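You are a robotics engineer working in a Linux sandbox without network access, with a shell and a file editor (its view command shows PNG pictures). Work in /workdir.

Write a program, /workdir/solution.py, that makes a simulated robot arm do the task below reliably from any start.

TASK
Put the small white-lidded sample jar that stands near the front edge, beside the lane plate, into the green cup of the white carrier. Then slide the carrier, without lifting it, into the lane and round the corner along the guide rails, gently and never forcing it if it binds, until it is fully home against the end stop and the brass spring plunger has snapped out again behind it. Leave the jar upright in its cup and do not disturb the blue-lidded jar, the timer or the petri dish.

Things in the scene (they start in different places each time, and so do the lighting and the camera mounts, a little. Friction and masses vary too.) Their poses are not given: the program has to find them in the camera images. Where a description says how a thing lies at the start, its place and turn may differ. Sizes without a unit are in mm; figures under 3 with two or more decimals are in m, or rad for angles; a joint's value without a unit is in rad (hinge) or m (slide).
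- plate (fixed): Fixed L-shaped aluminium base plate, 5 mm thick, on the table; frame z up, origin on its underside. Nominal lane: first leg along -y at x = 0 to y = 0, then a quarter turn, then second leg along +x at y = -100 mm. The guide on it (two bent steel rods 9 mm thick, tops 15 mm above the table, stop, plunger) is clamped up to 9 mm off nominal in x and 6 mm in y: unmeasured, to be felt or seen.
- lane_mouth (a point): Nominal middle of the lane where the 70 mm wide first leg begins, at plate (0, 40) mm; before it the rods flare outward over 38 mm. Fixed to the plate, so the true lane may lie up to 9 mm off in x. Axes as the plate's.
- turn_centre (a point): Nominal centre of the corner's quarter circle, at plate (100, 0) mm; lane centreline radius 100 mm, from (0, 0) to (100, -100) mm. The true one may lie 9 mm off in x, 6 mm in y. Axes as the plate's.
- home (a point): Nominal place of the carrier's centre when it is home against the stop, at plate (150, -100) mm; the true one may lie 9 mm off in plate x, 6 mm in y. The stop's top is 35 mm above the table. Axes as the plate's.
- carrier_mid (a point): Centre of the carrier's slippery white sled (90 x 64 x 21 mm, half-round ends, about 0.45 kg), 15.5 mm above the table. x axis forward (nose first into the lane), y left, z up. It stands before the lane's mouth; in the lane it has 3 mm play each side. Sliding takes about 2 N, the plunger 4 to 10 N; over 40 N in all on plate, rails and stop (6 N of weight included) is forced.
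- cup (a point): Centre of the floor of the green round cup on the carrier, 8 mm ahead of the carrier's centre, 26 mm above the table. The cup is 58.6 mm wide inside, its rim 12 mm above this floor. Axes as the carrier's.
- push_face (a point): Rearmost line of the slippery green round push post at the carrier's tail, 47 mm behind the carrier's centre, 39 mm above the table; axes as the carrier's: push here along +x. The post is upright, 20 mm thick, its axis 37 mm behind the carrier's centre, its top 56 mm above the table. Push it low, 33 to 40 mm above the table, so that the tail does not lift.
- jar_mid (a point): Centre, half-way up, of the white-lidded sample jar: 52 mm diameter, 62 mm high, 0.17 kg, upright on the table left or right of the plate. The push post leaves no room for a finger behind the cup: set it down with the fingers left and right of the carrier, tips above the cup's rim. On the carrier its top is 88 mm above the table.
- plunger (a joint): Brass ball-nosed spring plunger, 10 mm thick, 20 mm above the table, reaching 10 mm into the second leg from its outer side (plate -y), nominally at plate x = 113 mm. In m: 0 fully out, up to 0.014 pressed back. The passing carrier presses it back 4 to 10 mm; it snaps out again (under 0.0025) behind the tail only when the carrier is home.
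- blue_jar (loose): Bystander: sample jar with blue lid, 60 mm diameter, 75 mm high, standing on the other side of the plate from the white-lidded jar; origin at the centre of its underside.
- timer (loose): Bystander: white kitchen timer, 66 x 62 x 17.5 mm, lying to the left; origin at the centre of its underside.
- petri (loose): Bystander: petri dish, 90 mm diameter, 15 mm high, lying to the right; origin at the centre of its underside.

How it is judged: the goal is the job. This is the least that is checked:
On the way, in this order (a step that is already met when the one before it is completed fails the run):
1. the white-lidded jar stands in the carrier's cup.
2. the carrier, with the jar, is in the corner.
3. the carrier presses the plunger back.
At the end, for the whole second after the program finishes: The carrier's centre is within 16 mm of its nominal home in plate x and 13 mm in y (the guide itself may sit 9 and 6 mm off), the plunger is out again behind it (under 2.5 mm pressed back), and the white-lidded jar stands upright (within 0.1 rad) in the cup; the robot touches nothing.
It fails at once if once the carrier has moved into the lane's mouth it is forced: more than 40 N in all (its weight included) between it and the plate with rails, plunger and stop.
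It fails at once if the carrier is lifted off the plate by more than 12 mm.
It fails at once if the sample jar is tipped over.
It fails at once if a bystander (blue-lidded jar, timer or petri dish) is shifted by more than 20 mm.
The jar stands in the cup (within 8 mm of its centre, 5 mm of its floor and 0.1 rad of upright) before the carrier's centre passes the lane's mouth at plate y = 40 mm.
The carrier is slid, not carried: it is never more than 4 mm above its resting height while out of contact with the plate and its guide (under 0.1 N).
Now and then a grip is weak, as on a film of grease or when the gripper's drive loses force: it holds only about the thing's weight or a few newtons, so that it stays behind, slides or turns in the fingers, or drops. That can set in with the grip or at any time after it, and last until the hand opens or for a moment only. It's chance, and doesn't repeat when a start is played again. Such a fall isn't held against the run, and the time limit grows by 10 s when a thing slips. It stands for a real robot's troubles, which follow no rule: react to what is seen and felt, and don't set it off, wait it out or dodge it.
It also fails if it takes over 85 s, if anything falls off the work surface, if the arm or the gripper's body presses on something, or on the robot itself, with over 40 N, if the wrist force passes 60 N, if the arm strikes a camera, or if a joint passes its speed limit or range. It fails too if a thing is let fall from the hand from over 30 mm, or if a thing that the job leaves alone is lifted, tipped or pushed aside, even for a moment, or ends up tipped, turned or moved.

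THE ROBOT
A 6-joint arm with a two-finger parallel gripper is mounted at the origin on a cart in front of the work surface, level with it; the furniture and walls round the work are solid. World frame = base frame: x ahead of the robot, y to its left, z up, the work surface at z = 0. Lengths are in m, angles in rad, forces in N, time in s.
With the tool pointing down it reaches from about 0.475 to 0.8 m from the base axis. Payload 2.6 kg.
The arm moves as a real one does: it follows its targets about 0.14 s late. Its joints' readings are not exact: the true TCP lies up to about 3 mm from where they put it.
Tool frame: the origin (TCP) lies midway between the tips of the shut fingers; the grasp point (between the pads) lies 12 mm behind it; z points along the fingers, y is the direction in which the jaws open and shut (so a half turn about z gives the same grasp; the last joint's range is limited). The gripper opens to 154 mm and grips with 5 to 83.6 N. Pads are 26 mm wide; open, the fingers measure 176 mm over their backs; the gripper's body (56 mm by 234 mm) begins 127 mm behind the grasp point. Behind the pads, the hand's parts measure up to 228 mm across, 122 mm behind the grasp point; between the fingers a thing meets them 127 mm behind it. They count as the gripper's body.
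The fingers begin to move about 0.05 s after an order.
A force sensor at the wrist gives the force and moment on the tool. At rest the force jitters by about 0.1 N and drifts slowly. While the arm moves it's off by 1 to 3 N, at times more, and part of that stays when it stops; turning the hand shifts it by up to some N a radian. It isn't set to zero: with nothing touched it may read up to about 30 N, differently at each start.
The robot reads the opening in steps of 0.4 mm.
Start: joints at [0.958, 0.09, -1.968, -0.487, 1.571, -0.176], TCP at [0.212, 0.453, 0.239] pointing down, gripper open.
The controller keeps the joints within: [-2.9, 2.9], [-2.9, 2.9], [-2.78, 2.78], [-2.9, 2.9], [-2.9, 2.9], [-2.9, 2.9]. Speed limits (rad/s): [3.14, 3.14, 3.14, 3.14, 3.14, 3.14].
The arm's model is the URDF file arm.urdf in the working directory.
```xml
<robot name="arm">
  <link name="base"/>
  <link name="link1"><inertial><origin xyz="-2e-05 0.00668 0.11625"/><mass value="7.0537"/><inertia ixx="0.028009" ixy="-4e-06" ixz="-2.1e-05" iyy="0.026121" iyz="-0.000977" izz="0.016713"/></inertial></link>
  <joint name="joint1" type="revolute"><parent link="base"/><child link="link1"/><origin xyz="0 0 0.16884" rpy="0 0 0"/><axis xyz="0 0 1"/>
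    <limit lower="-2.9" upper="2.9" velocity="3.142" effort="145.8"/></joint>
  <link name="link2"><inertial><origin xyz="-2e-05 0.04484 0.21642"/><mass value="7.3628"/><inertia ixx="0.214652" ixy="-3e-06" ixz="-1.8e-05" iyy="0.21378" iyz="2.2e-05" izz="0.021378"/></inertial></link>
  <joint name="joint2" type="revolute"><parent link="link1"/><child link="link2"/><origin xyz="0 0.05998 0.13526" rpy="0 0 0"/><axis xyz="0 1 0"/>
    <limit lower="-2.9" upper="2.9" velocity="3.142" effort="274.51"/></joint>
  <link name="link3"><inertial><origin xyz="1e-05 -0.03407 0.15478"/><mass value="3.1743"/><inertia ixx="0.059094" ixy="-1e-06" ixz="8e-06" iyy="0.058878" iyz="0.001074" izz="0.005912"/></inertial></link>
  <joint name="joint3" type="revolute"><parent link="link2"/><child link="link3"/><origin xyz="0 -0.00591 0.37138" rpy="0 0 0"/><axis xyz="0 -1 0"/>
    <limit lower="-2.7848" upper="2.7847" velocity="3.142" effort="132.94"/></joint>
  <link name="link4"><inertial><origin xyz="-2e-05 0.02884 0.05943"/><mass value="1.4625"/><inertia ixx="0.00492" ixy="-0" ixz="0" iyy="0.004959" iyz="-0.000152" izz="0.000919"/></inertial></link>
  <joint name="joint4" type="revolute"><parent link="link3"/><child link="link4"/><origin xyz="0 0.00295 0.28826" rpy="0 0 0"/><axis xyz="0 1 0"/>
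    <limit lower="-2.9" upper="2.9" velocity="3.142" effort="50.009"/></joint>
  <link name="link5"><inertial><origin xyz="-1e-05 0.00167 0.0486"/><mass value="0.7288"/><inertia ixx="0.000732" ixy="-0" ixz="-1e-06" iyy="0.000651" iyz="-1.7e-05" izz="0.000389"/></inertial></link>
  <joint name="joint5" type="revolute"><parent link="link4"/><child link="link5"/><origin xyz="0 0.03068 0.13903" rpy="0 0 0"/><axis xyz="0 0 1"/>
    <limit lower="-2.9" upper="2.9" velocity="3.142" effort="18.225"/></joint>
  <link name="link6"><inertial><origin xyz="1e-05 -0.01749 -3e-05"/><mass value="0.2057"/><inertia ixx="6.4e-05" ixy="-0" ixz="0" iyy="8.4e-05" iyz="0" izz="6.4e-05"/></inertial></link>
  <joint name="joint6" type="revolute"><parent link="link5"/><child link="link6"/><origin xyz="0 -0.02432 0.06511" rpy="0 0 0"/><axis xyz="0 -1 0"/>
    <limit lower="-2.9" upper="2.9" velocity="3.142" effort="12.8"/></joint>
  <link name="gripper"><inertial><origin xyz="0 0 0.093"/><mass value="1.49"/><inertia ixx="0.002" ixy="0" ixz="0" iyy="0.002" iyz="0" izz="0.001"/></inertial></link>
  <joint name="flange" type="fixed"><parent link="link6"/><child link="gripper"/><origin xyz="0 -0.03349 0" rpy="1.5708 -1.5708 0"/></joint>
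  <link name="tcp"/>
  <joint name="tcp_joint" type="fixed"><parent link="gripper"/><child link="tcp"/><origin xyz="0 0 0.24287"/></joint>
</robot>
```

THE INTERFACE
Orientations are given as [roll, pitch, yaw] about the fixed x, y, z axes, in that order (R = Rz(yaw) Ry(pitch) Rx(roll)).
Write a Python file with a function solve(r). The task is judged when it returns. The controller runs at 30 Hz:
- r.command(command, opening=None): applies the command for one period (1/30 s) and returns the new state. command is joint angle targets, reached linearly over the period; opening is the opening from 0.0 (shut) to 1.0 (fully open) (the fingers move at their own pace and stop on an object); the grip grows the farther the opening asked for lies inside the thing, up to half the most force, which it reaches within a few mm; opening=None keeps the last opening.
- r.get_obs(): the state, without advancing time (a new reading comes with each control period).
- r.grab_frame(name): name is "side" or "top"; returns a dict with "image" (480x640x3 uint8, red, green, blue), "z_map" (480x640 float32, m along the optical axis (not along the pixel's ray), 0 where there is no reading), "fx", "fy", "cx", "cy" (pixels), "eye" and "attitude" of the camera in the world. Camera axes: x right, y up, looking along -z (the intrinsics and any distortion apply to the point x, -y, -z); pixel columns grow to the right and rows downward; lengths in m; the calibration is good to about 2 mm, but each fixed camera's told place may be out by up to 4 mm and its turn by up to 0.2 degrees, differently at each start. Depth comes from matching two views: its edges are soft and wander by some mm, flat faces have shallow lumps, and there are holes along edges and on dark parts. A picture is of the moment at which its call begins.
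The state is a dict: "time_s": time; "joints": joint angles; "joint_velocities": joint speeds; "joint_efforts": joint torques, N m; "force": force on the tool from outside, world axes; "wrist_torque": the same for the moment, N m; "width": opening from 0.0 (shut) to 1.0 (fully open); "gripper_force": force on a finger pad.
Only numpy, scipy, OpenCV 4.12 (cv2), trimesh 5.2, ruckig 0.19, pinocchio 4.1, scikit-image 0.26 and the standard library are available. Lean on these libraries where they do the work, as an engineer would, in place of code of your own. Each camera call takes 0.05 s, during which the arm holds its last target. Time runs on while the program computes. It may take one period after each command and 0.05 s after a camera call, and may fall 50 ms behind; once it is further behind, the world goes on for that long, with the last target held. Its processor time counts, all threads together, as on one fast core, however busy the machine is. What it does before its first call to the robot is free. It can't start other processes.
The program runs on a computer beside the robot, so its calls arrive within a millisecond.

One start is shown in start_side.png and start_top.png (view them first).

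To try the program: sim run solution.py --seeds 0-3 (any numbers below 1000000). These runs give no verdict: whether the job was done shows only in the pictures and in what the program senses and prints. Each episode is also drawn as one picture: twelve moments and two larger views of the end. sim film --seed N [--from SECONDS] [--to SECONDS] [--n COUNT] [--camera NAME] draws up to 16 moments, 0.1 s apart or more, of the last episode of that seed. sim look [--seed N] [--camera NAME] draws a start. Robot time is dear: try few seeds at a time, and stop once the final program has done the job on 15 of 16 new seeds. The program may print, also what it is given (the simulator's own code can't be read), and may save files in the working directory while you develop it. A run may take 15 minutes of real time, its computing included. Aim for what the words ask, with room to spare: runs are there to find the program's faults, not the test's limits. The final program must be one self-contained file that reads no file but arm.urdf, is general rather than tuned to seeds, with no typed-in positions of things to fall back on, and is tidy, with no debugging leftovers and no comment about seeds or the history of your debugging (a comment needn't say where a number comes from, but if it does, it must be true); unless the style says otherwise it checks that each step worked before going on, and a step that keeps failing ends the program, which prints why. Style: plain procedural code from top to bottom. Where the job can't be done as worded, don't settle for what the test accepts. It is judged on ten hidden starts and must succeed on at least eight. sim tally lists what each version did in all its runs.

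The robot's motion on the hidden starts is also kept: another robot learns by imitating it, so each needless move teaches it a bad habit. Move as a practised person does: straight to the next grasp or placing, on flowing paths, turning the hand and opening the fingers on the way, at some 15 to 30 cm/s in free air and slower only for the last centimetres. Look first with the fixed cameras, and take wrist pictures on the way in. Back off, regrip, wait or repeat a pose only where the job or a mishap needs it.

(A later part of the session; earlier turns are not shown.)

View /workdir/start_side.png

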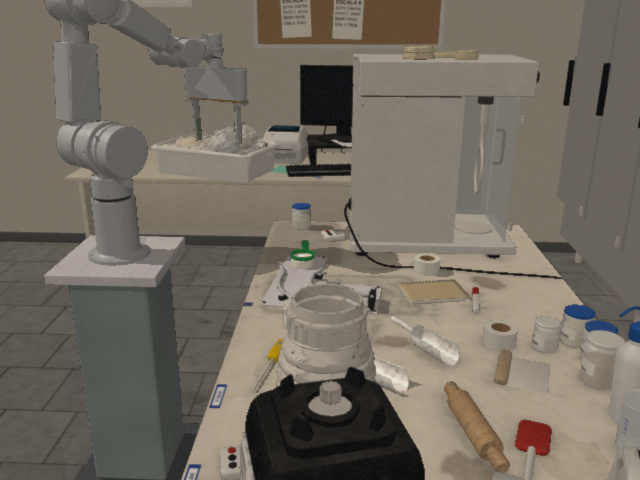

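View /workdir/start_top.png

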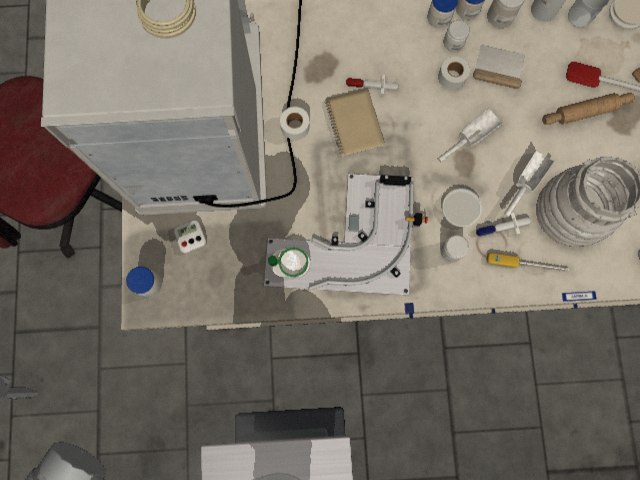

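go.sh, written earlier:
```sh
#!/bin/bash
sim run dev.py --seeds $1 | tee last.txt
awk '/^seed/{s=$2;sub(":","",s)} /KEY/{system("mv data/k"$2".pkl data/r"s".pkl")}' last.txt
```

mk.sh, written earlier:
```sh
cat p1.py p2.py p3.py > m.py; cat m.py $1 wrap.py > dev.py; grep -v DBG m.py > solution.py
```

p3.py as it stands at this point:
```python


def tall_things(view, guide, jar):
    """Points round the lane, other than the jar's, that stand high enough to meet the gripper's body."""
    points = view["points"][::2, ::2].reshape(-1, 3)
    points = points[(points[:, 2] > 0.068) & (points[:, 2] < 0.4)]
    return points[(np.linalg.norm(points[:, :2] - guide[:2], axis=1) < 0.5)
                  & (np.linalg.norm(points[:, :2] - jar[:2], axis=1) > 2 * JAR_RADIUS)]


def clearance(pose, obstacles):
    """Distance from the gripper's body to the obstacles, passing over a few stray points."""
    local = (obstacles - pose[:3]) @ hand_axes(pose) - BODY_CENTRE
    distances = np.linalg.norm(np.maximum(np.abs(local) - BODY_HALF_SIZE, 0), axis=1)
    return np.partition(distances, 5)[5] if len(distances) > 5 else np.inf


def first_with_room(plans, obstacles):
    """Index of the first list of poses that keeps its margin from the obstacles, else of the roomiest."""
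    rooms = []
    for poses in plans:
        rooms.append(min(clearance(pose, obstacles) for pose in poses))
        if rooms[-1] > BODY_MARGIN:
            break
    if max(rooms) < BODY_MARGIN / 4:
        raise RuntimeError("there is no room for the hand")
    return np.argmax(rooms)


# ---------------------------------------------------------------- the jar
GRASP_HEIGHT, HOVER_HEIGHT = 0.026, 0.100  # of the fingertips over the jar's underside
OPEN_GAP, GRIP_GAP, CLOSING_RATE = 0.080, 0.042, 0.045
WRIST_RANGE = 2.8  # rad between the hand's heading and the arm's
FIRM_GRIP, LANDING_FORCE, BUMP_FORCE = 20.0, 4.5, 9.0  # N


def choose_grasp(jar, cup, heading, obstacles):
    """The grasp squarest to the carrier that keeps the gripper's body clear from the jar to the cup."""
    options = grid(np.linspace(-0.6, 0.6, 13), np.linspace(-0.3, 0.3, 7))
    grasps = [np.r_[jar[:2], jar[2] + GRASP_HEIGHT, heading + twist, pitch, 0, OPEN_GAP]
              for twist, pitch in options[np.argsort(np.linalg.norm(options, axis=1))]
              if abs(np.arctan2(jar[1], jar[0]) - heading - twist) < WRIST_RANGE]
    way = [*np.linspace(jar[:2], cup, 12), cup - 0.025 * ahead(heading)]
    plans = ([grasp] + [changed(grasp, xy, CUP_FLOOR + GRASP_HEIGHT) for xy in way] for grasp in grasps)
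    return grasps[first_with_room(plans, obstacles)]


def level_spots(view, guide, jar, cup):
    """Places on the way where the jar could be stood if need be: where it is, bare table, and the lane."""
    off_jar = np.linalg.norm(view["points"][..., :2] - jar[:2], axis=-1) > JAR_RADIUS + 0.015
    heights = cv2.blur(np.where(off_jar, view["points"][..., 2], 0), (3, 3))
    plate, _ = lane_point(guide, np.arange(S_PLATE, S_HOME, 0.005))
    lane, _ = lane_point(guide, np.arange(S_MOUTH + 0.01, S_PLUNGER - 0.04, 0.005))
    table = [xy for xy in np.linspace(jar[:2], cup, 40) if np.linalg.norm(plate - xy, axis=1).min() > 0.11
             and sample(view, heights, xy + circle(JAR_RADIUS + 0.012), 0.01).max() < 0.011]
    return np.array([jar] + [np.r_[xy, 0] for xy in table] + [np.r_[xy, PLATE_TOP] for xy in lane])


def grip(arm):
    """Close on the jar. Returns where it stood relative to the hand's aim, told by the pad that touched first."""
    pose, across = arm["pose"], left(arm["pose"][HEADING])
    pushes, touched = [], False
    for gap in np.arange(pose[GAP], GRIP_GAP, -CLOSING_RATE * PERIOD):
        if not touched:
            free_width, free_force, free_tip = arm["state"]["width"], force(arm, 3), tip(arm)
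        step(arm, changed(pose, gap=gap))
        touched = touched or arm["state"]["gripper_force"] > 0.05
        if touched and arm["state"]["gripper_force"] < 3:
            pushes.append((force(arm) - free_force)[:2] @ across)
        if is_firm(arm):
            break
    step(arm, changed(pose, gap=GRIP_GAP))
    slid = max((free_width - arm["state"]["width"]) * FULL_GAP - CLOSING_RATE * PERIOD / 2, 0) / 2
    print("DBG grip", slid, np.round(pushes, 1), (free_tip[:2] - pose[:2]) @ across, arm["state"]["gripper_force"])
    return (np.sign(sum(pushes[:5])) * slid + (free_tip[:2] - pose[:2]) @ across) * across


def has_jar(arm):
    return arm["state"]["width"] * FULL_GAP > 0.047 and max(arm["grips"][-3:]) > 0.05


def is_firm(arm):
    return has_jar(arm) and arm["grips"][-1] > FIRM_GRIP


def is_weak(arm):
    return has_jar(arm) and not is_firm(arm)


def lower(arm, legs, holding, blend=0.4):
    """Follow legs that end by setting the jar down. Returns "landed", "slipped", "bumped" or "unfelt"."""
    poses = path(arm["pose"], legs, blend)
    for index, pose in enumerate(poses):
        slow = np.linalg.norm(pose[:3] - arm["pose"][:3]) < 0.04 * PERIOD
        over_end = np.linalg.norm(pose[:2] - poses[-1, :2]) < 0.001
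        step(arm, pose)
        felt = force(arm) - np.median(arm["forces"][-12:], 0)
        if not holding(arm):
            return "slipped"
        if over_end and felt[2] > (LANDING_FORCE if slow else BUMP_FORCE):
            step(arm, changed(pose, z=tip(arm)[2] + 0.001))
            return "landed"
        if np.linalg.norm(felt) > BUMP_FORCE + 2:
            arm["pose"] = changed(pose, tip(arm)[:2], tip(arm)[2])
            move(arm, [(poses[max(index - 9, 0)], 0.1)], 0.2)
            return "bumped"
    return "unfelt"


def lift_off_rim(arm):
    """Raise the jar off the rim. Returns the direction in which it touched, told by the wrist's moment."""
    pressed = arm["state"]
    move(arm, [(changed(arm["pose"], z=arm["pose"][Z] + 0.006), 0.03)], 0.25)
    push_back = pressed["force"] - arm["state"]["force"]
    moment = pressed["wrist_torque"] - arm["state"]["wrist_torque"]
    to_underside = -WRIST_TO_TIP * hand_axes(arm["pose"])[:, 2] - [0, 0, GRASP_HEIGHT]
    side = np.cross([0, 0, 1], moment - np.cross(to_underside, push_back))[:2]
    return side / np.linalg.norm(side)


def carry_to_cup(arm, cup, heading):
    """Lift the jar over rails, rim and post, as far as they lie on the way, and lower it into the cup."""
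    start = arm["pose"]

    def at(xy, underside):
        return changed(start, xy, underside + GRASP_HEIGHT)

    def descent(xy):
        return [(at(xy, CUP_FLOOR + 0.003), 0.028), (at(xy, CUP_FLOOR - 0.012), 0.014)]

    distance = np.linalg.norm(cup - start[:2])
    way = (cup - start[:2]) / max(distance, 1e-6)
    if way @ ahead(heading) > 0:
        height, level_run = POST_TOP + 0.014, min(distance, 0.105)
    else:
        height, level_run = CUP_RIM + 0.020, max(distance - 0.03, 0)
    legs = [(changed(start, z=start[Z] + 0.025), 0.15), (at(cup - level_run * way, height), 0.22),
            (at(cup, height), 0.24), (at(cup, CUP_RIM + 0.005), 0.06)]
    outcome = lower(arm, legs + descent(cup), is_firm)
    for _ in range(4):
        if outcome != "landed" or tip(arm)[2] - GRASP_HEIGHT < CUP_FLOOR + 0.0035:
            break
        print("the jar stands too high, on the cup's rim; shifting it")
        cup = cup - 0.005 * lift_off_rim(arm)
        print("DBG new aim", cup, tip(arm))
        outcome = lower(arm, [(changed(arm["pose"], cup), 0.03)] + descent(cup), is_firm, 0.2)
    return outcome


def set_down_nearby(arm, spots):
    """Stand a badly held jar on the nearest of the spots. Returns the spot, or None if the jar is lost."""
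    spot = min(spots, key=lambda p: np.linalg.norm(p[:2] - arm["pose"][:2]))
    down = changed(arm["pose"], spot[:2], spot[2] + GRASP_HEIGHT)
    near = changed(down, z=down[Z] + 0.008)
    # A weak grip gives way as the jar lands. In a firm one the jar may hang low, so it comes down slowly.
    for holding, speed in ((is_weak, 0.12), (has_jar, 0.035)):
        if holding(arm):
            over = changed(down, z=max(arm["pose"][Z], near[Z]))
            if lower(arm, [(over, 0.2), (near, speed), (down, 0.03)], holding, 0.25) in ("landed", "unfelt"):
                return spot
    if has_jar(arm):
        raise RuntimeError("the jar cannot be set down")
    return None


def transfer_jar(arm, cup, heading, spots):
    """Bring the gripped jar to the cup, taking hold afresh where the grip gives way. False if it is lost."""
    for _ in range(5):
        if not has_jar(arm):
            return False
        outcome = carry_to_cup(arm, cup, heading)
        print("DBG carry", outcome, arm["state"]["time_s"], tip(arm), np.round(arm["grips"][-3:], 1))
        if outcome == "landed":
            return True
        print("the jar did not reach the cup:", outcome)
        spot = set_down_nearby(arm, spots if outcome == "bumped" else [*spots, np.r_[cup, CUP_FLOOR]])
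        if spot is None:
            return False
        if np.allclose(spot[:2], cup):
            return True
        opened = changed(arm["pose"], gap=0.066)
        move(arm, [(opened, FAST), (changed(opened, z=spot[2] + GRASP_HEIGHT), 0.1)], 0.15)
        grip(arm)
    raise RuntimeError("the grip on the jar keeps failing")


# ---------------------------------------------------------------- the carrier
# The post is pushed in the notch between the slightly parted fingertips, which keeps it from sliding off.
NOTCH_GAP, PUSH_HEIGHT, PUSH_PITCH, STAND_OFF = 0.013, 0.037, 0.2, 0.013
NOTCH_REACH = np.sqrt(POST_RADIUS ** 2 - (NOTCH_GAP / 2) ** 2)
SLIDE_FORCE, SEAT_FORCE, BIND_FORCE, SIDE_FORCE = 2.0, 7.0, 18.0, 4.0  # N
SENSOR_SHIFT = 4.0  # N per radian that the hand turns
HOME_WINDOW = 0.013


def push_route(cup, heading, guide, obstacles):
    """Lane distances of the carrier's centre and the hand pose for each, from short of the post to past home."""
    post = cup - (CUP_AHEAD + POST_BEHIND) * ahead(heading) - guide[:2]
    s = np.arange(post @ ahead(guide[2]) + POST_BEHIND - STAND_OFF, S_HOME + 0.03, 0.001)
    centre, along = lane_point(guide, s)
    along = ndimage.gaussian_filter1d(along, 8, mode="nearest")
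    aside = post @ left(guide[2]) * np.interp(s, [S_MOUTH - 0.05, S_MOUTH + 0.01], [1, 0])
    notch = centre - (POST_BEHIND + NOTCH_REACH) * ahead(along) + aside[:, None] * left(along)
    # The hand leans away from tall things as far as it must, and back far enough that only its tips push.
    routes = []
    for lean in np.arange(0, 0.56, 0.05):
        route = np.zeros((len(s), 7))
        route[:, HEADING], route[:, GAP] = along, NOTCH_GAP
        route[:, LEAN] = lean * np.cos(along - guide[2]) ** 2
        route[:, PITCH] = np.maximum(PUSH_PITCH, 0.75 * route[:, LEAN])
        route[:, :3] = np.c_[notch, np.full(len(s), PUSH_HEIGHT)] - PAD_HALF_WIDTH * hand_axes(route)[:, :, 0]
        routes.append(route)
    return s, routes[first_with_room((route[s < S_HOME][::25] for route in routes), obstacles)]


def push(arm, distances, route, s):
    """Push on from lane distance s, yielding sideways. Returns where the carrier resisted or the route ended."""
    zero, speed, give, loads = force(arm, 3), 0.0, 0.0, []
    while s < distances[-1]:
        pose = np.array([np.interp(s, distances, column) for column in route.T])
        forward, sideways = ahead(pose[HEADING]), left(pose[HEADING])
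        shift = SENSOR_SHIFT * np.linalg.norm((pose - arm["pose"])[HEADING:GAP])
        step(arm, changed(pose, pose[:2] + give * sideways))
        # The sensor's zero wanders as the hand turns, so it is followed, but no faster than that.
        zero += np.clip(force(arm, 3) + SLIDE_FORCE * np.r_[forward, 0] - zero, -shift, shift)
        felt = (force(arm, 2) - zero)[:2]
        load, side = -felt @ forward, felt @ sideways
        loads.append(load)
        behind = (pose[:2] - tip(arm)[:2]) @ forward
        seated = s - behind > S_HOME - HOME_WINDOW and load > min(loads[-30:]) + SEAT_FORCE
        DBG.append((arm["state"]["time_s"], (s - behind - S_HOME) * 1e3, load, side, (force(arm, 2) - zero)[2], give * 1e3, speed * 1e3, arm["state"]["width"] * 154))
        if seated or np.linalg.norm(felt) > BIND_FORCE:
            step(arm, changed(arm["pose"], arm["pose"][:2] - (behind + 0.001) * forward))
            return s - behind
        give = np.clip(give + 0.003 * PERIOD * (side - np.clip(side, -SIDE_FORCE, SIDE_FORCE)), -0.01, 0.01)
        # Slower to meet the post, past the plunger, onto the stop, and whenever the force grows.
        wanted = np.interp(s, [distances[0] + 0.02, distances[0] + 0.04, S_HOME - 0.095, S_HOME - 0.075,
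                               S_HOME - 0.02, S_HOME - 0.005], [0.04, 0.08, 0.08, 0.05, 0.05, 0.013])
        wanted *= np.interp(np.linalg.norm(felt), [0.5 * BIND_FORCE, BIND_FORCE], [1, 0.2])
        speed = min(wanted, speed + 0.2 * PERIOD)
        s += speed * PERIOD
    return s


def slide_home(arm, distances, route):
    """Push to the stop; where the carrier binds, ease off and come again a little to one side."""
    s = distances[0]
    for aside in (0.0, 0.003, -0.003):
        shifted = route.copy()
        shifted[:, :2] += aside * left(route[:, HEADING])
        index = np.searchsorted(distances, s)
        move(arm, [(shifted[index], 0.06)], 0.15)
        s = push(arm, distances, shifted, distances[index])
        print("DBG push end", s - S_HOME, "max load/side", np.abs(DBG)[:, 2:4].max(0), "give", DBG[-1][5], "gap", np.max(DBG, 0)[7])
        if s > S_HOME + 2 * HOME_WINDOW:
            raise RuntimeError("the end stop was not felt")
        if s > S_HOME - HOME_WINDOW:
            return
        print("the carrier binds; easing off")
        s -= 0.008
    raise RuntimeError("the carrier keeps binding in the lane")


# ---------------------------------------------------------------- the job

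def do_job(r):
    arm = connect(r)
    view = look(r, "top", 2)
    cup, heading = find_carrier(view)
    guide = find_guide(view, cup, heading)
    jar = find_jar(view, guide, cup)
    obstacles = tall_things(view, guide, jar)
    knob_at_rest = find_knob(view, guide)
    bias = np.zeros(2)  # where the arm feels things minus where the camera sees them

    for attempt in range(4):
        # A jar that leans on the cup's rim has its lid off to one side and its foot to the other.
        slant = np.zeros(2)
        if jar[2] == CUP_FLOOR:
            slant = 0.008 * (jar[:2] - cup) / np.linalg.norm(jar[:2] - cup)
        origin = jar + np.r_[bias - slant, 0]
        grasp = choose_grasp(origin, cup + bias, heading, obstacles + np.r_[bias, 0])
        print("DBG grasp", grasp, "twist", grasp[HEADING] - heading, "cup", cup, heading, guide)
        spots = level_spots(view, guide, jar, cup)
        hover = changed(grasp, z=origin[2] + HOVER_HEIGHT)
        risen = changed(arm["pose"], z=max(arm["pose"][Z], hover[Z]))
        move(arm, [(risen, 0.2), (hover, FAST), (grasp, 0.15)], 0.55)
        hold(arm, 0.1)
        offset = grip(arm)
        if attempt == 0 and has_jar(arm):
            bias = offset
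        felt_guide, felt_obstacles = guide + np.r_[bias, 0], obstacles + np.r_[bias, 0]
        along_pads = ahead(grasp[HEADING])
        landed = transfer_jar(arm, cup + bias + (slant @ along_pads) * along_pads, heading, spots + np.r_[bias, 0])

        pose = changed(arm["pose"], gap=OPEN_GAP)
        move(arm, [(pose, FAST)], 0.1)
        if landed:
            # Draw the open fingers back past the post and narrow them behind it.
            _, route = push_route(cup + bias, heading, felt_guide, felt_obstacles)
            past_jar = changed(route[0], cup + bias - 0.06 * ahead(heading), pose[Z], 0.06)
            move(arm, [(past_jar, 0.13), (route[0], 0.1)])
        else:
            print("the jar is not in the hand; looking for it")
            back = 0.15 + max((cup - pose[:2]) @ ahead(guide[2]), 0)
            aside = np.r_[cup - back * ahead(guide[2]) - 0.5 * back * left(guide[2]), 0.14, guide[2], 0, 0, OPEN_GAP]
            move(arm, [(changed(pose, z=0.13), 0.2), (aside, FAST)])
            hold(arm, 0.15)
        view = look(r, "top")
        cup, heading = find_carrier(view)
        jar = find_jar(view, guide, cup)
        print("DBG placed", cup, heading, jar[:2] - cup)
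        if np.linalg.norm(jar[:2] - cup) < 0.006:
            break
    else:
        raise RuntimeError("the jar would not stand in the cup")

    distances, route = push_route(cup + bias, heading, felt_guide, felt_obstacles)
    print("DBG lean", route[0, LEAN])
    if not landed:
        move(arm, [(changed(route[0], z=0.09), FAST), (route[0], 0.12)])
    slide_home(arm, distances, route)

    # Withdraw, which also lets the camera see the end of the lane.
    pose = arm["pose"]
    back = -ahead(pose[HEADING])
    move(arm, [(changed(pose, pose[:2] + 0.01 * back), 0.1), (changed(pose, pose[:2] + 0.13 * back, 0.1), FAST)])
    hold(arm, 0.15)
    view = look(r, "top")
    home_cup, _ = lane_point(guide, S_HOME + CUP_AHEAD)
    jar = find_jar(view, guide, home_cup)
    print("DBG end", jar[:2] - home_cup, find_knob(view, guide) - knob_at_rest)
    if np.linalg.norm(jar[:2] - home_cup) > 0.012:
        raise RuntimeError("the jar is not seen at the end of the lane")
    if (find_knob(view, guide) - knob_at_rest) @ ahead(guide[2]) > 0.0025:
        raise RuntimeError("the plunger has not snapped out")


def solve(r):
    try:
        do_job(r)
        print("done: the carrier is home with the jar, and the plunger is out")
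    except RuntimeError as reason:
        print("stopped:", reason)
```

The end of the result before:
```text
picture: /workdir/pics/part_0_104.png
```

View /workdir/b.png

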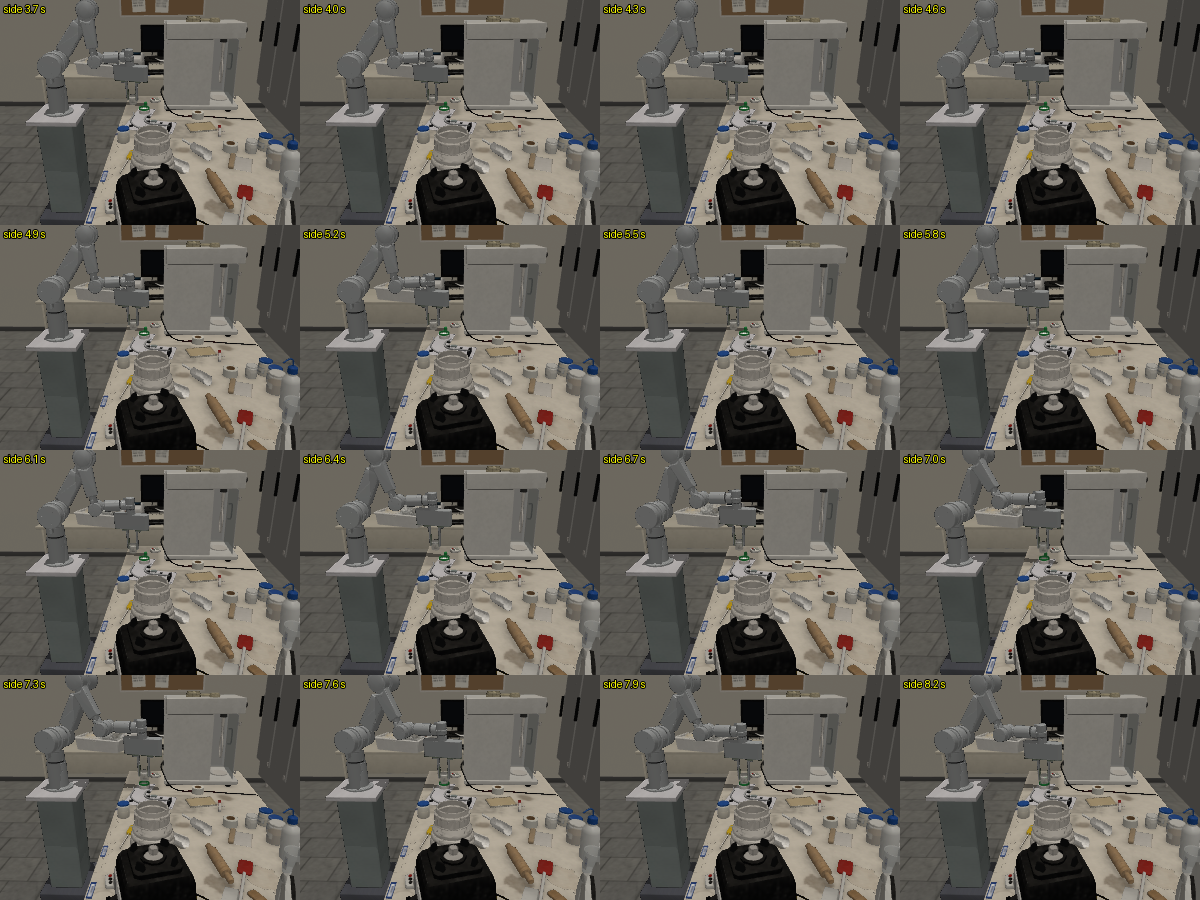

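```bash
cd /workdir; python3 - <<'E'
s=open('p3.py').read()
a=s.index("    near = changed(down"); b=s.index("    if has_jar(arm):\n        raise")
s=s[:a]+'''    # The jar may have slid down to the fingertips, so the hand slows as soon as it could touch.
    slow_below = spot[2] + JAR_HEIGHT
    for _ in range(2):
        if not has_jar(arm):
            break
        over = changed(down, z=max(arm["pose"][Z], down[Z]))
        legs = [(over, 0.2), (changed(down, z=min(over[Z], slow_below)), 0.12), (down, 0.02)]
        outcome = lower(arm, legs, has_jar, 0.25)
        if outcome == "unfelt":
            hold(arm, 0.1)
        if outcome in ("landed", "unfelt"):
            return spot
'''+s[b:]
s=s.replace('''def is_weak(arm):
    return has_jar(arm) and not is_firm(arm)


''','')
open('p3.py','w').write(s)
E
sed -i "s/^PLAN=.*/PLAN={836921:('weak',1.1),914837:('weak',0.25),214557:('drop',1.3),549830:('weak',0.9)}/" inj.py
sh mk.sh inj.py && ./go.sh 1,2,6,7 | grep -vE "KEY|printed|drawn|DBG (cup|guide|lean|grasp)"
```

```text
undefined set() unused {'solve', '_'}
seed 1: ran (22.17 s, 0.31 s of it while the program computed)
  peaks (forces smoothed over 0.04 s; joint_speed as a share of its limit): {'wrist_N': 11.91, 'joint_speed': 0.34}
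    INJECT weak 1.1
    DBG jar [ 0.5221 -0.2651  0.    ] [2.5208]
    DBG grip 0.004252883618455162 [0.3 1.3 1.5 1.2 0.7] -1.32316570392745e-05 41.79908353913561
    DBG carry slipped 6.1917 [ 0.513  -0.1246  0.0817] [41.8 41.8  4. ]
    the jar did not reach the cup: slipped
    DBG grip 0.00018034603421462187 [] 0.0005161937735846191 41.75978799933688
    DBG carry landed 11.425 [0.5103 0.0542 0.0525] [41.8 41.8 41.8]
    DBG jar [0.5056 0.0524 0.026 ] [2.2752]
    DBG placed [0.5048 0.0545] -1.5877804435641882 [ 0.0009 -0.002 ]
    DBG push end 0.003530439700379945 max load/side [7.5348 4.2546] give -0.02545841977604706 gap 12.958074131674442
    DBG jar [ 0.6716 -0.1496  0.026 ] [3.0659]
    DBG end [ 0.0014 -0.0002] [-0.  0.]
    done: the carrier is home with the jar, and the plunger is out
seed 2: ran (23.03 s, 0.52 s of it while the program computed)
  peaks (forces smoothed over 0.04 s; joint_speed as a share of its limit): {'wrist_N': 12.35, 'joint_speed': 0.47}
    INJECT drop 1.3
    DBG jar [0.5059 0.2335 0.    ] [2.6023]
    DBG grip 0.0005505767236910308 [] 0.0001111690584020979 41.80342758739943
    DBG carry slipped 4.575 [0.5077 0.2225 0.056 ] [41.8 31.3 17.1]
    the jar did not reach the cup: slipped
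    the jar is not in the hand; looking for it
    DBG jar [0.5117 0.2146 0.    ] [1.3845]
    DBG placed [0.5462 0.0903] -1.7526393526413373 [-0.0345  0.1242]
    DBG grip 0.0005505767236910308 [] 9.868416164038355e-05 41.76921675507401
    DBG carry landed 12.5417 [0.5478 0.0906 0.0524] [41.8 41.7 41.7]
    DBG jar [0.5471 0.0909 0.026 ] [1.8381]
    DBG placed [0.5461 0.0905] -1.7561810317064082 [0.001  0.0004]
    DBG push end 0.0016101951504405854 max load/side [8.7928 2.6641] give 0.0 gap 12.958074131674442
    DBG jar [ 0.6606 -0.1423  0.026 ] [3.1664]
    DBG end [0.0018 0.0051] [-0.      0.0001]
    done: the carrier is home with the jar, and the plunger is out
seed 6: ran (19.2 s, 0.27 s of it while the program computed)
  peaks (forces smoothed over 0.04 s; joint_speed as a share of its limit): {'wrist_N': 13.42, 'joint_speed': 0.44}
    INJECT weak 0.25
    DBG jar [0.4747 0.1895 0.    ] [2.3696]
    DBG grip 0.001846384136858475 [1.  1.3] 7.45683828004142e-05 41.77259004791267
    DBG carry slipped 4.0917 [0.4745 0.1894 0.0265] [41.8 41.8  4. ]
    the jar did not reach the cup: slipped
    DBG grip 0.0007356920684292353 [0.2] 0.0007342928480293451 41.79722250222767
    DBG carry landed 8.6917 [ 0.5342 -0.0557  0.0526] [41.8 41.8 41.8]
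    DBG jar [ 0.5328 -0.0545  0.026 ] [2.0146]
    DBG placed [ 0.5311 -0.0549] -1.758726819061999 [0.0016 0.0004]
    DBG push end 0.0007400361543304645 max load/side [9.1323 3.3389] give 0.0 gap 12.958074131674442
    DBG jar [ 0.6691 -0.2793  0.026 ] [2.8881]
    DBG end [-0.      0.0059] [ 0.0001 -0.    ]
    done: the carrier is home with the jar, and the plunger is out
seed 7: ran (20.99 s, 0.33 s of it while the program computed)
  peaks (forces smoothed over 0.04 s; joint_speed as a share of its limit): {'wrist_N': 14.26, 'joint_speed': 0.5}
    INJECT weak 0.9
    DBG jar [0.5067 0.2873 0.    ] [2.8005]
    DBG grip 0.0020314994815966835 [0.8 1.2] 6.527332058676969e-05 41.66465366448392
    DBG carry slipped 4.8667 [0.5199 0.1835 0.0693] [41.7 41.7  4. ]
    the jar did not reach the cup: slipped
    DBG grip 0.00018034603421462187 [] 0.0003046503527349417 41.77557483209057
    DBG carry landed 10.5333 [ 0.5524 -0.0649  0.0527] [41.8 41.7 41.8]
    DBG jar [ 0.5511 -0.0631  0.026 ] [2.3363]
    DBG placed [ 0.5497 -0.0642] -1.7535094167562544 [0.0014 0.0011]
    DBG push end 0.00020156608425145328 max load/side [9.1942 3.3739] give 0.0 gap 12.958074131674442
    DBG jar [ 0.6479 -0.3011  0.026 ] [3.0748]
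    DBG end [-0.001   0.0051] [-0.0001  0.0001]
    done: the carrier is home with the jar, and the plunger is out
4 run
```

```bash
cd /workdir; sh mk.sh; grep -ciE "dbg|seed" solution.py; sim run solution.py --seeds 200-207 > f1.txt; sim run solution.py --seeds 208-215 >> f1.txt; grep -vE "printed|drawn" f1.txt | sed 's/(forces.*limit)//'
python3 - <<'E'
import re,cv2,numpy as np
P=re.findall(r'picture: (\S+)',open('f1.txt').read()); T=[]
for p in P:
    im=cv2.imread(p); a=cv2.resize(im[805:1005,110:490],(570,300),interpolation=cv2.INTER_CUBIC); b=cv2.resize(im[870:970,880:990],(330,300),interpolation=cv2.INTER_CUBIC)
    t=np.hstack([a,b]); cv2.putText(t,p[-7:-4],(5,25),0,.8,(0,0,255),2); T.append(t)
for n,k in (('a',0),('b',8)): cv2.imwrite(n+'.png',np.vstack([np.hstack(T[i:i+2]) for i in range(k,k+8,2)]))
E
```

View /workdir/a.png

View /workdir/b.png

```text
undefined set() unused {'solve', '_'}
0
seed 200: ran (16.83 s, 0.2 s of it while the program computed)
  peaks : {'wrist_N': 13.28, 'joint_speed': 0.44}
    done: the carrier is home with the jar, and the plunger is out
seed 201: ran (16.4 s, 0.17 s of it while the program computed)
  peaks : {'wrist_N': 13.84, 'joint_speed': 0.43}
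    done: the carrier is home with the jar, and the plunger is out
seed 202: ran (19.13 s, 0.17 s of it while the program computed)
  peaks : {'wrist_N': 13.06, 'joint_speed': 0.34}
    done: the carrier is home with the jar, and the plunger is out
seed 203: ran (16.72 s, 0.19 s of it while the program computed)
  peaks : {'wrist_N': 11.69, 'joint_speed': 0.41}
    done: the carrier is home with the jar, and the plunger is out
seed 204: ran (19.22 s, 0.15 s of it while the program computed)
  peaks : {'wrist_N': 13.89, 'joint_speed': 0.35}
    done: the carrier is home with the jar, and the plunger is out
seed 205: ran (19.04 s, 0.31 s of it while the program computed)
  peaks : {'wrist_N': 12.56, 'joint_speed': 0.48}
    done: the carrier is home with the jar, and the plunger is out
seed 206: ran (20.21 s, 0.28 s of it while the program computed)
  peaks : {'wrist_N': 14.64, 'joint_speed': 0.39}
    done: the carrier is home with the jar, and the plunger is out
seed 207: ran (18.89 s, 0.19 s of it while the program computed)
  peaks : {'wrist_N': 12.07, 'joint_speed': 0.34}
    done: the carrier is home with the jar, and the plunger is out
8 run
seed 208: ran (18.74 s, 0.24 s of it while the program computed)
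  peaks : {'wrist_N': 14.49, 'joint_speed': 0.35}
    done: the carrier is home with the jar, and the plunger is out
seed 209: ran (18.5 s, 0.25 s of it while the program computed)
  peaks : {'wrist_N': 15.51, 'joint_speed': 0.48}
    stopped: the end stop was not felt
seed 210: ran (19.73 s, 0.17 s of it while the program computed)
  peaks : {'wrist_N': 12.58, 'joint_speed': 0.34}
    done: the carrier is home with the jar, and the plunger is out
seed 211: ran (18.7 s, 0.17 s of it while the program computed)
  peaks : {'wrist_N': 13.61, 'joint_speed': 0.34}
    done: the carrier is home with the jar, and the plunger is out
seed 212: ran (16.5 s, 0.13 s of it while the program computed)
  peaks : {'wrist_N': 13.12, 'joint_speed': 0.42}
    done: the carrier is home with the jar, and the plunger is out
seed 213: ran (16.62 s, 0.15 s of it while the program computed)
  peaks : {'wrist_N': 13.2, 'joint_speed': 0.46}
    done: the carrier is home with the jar, and the plunger is out
seed 214: ran (16.97 s, 0.24 s of it while the program computed)
  peaks : {'wrist_N': 11.98, 'joint_speed': 0.35}
    done: the carrier is home with the jar, and the plunger is out
seed 215: ran (17.24 s, 0.17 s of it while the program computed)
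  peaks : {'wrist_N': 13.74, 'joint_speed': 0.43}
    done: the carrier is home with the jar, and the plunger is out
8 run
```

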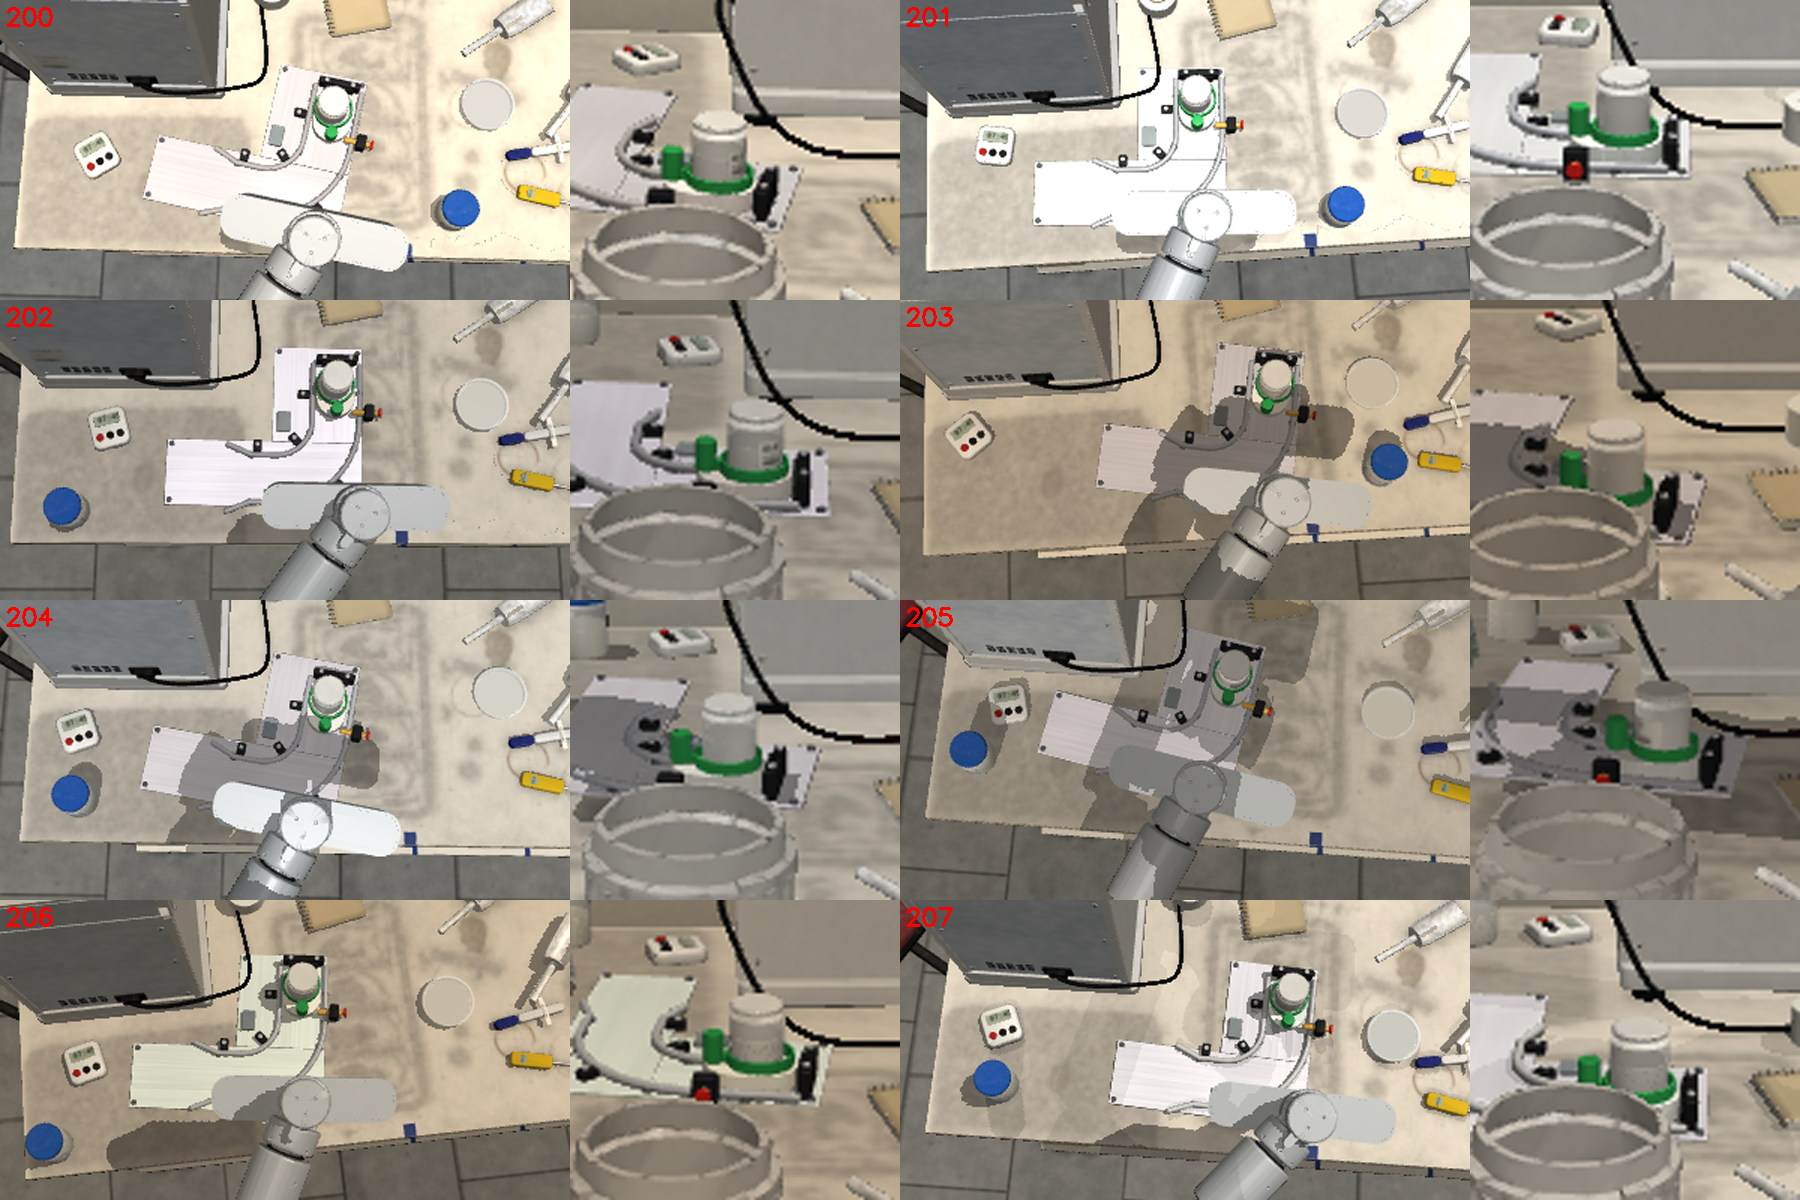

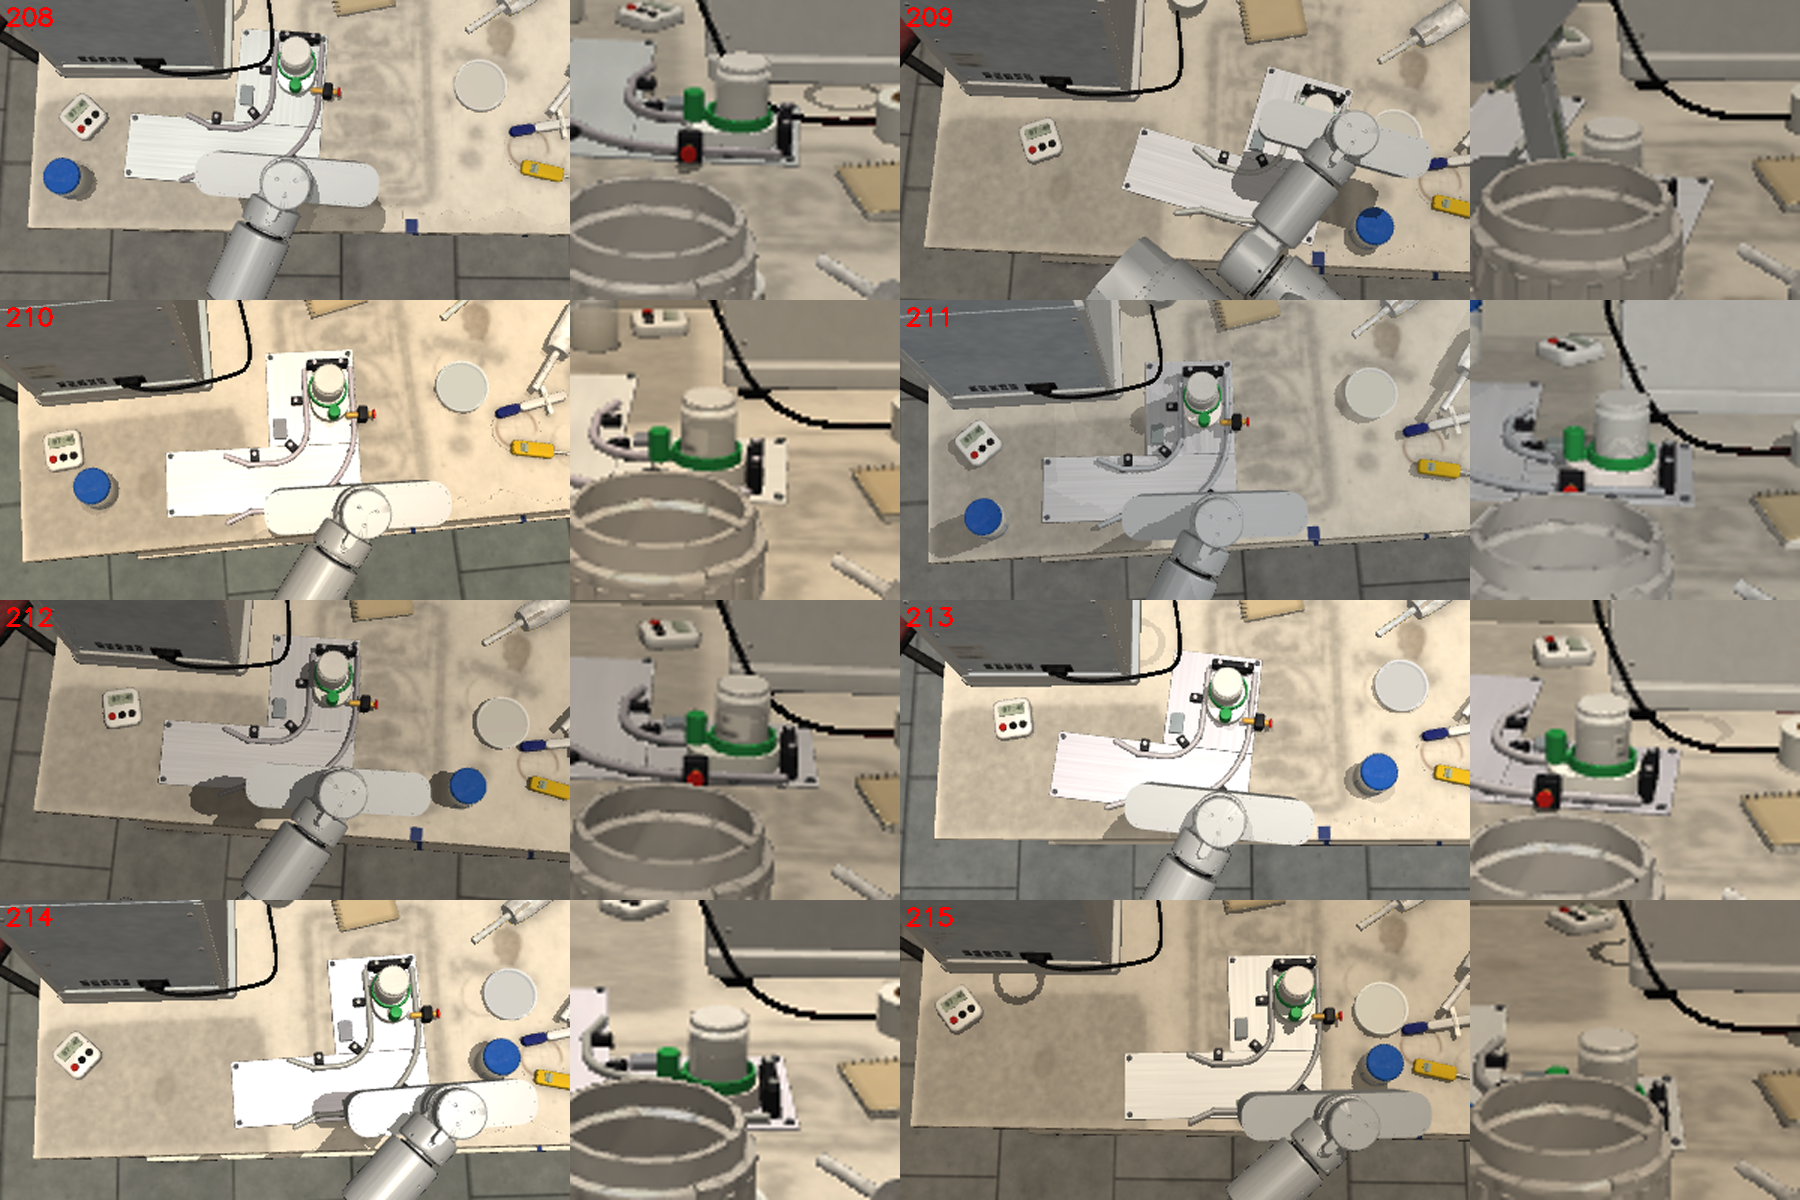

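```bash
cd /workdir; sim film --seed 209 --from 8 --to 18.4 --n 16 --camera side; sim look --seed 209 --camera top; sim tally | tail -8; ls -t pics | head -3
python3 - <<'E'
import cv2,glob,numpy as np
im=cv2.imread(sorted(glob.glob('pics/part_*_209.png'))[-1])
T=[cv2.resize(im[225*i+80:225*i+140,300*j+120:300*j+195],None,fx=6,fy=6,interpolation=cv2.INTER_CUBIC) for i in range(4) for j in range(4)]
cv2.imwrite('a.png',np.vstack([np.hstack(T[i:i+4]) for i in range(0,16,4)]))
E
```

View /workdir/a.png

```text
picture: /workdir/pics/part_1_209.png
picture: /workdir/pics/look_1.png
version 5, dev.py: 2 runs, on seeds 1,4; peak wrist force 14 N, highest fall 0 mm, largest shift of a thing to be left alone 0 mm
version 6, dev.py: 8 runs, on seeds 0,2-3,5-9; peak wrist force 16 N, highest fall 0 mm, largest shift of a thing to be left alone 0 mm
version 7, dev.py: 6 runs, on seeds 0-3,5-6; peak wrist force 41 N, highest fall 28 mm, largest shift of a thing to be left alone 0 mm
version 8, dev.py: 7 runs, on seeds 0-3,5-7; peak wrist force 33 N, highest fall 31 mm, largest shift of a thing to be left alone 0 mm
version 9, dev.py: 10 runs, on seeds 10-19; peak wrist force 16 N, highest fall 0 mm, largest shift of a thing to be left alone 0 mm
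version 10, solution.py: 8 runs, on seeds 100-107; peak wrist force 42 N, highest fall 0 mm, largest shift of a thing to be left alone 0 mm
version 11, dev.py: 4 runs, on seeds 1-2,6-7; peak wrist force 14 N, highest fall 18 mm, largest shift of a thing to be left alone 0 mm
version 12, solution.py as it stands: 16 runs, on seeds 200-215; peak wrist force 16 N, highest fall 0 mm, largest shift of a thing to be left alone 0 mm
look_1.png
part_1_209.png
film_75_215.png
```

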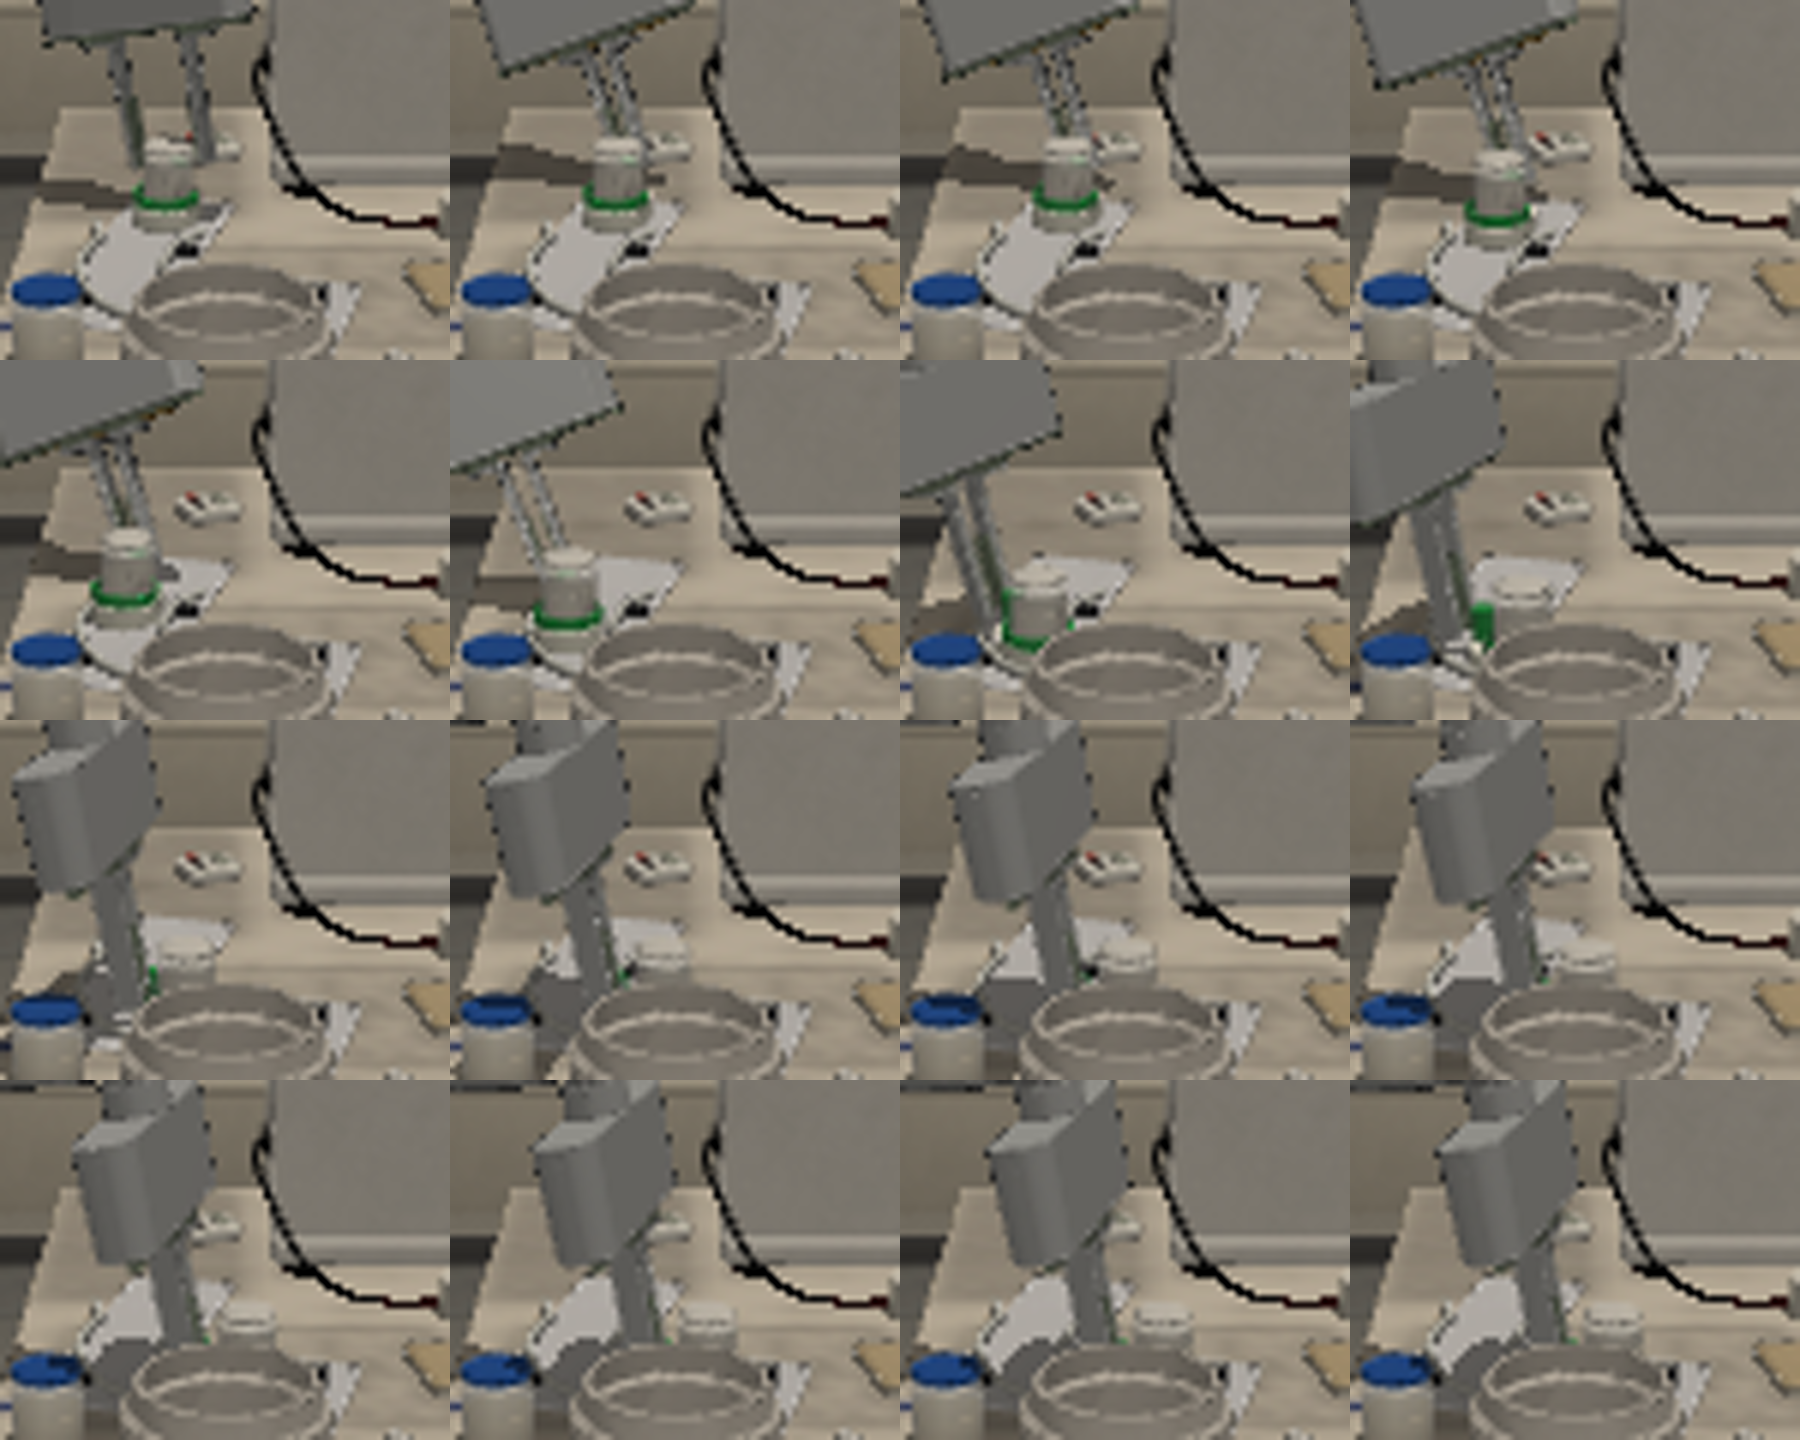

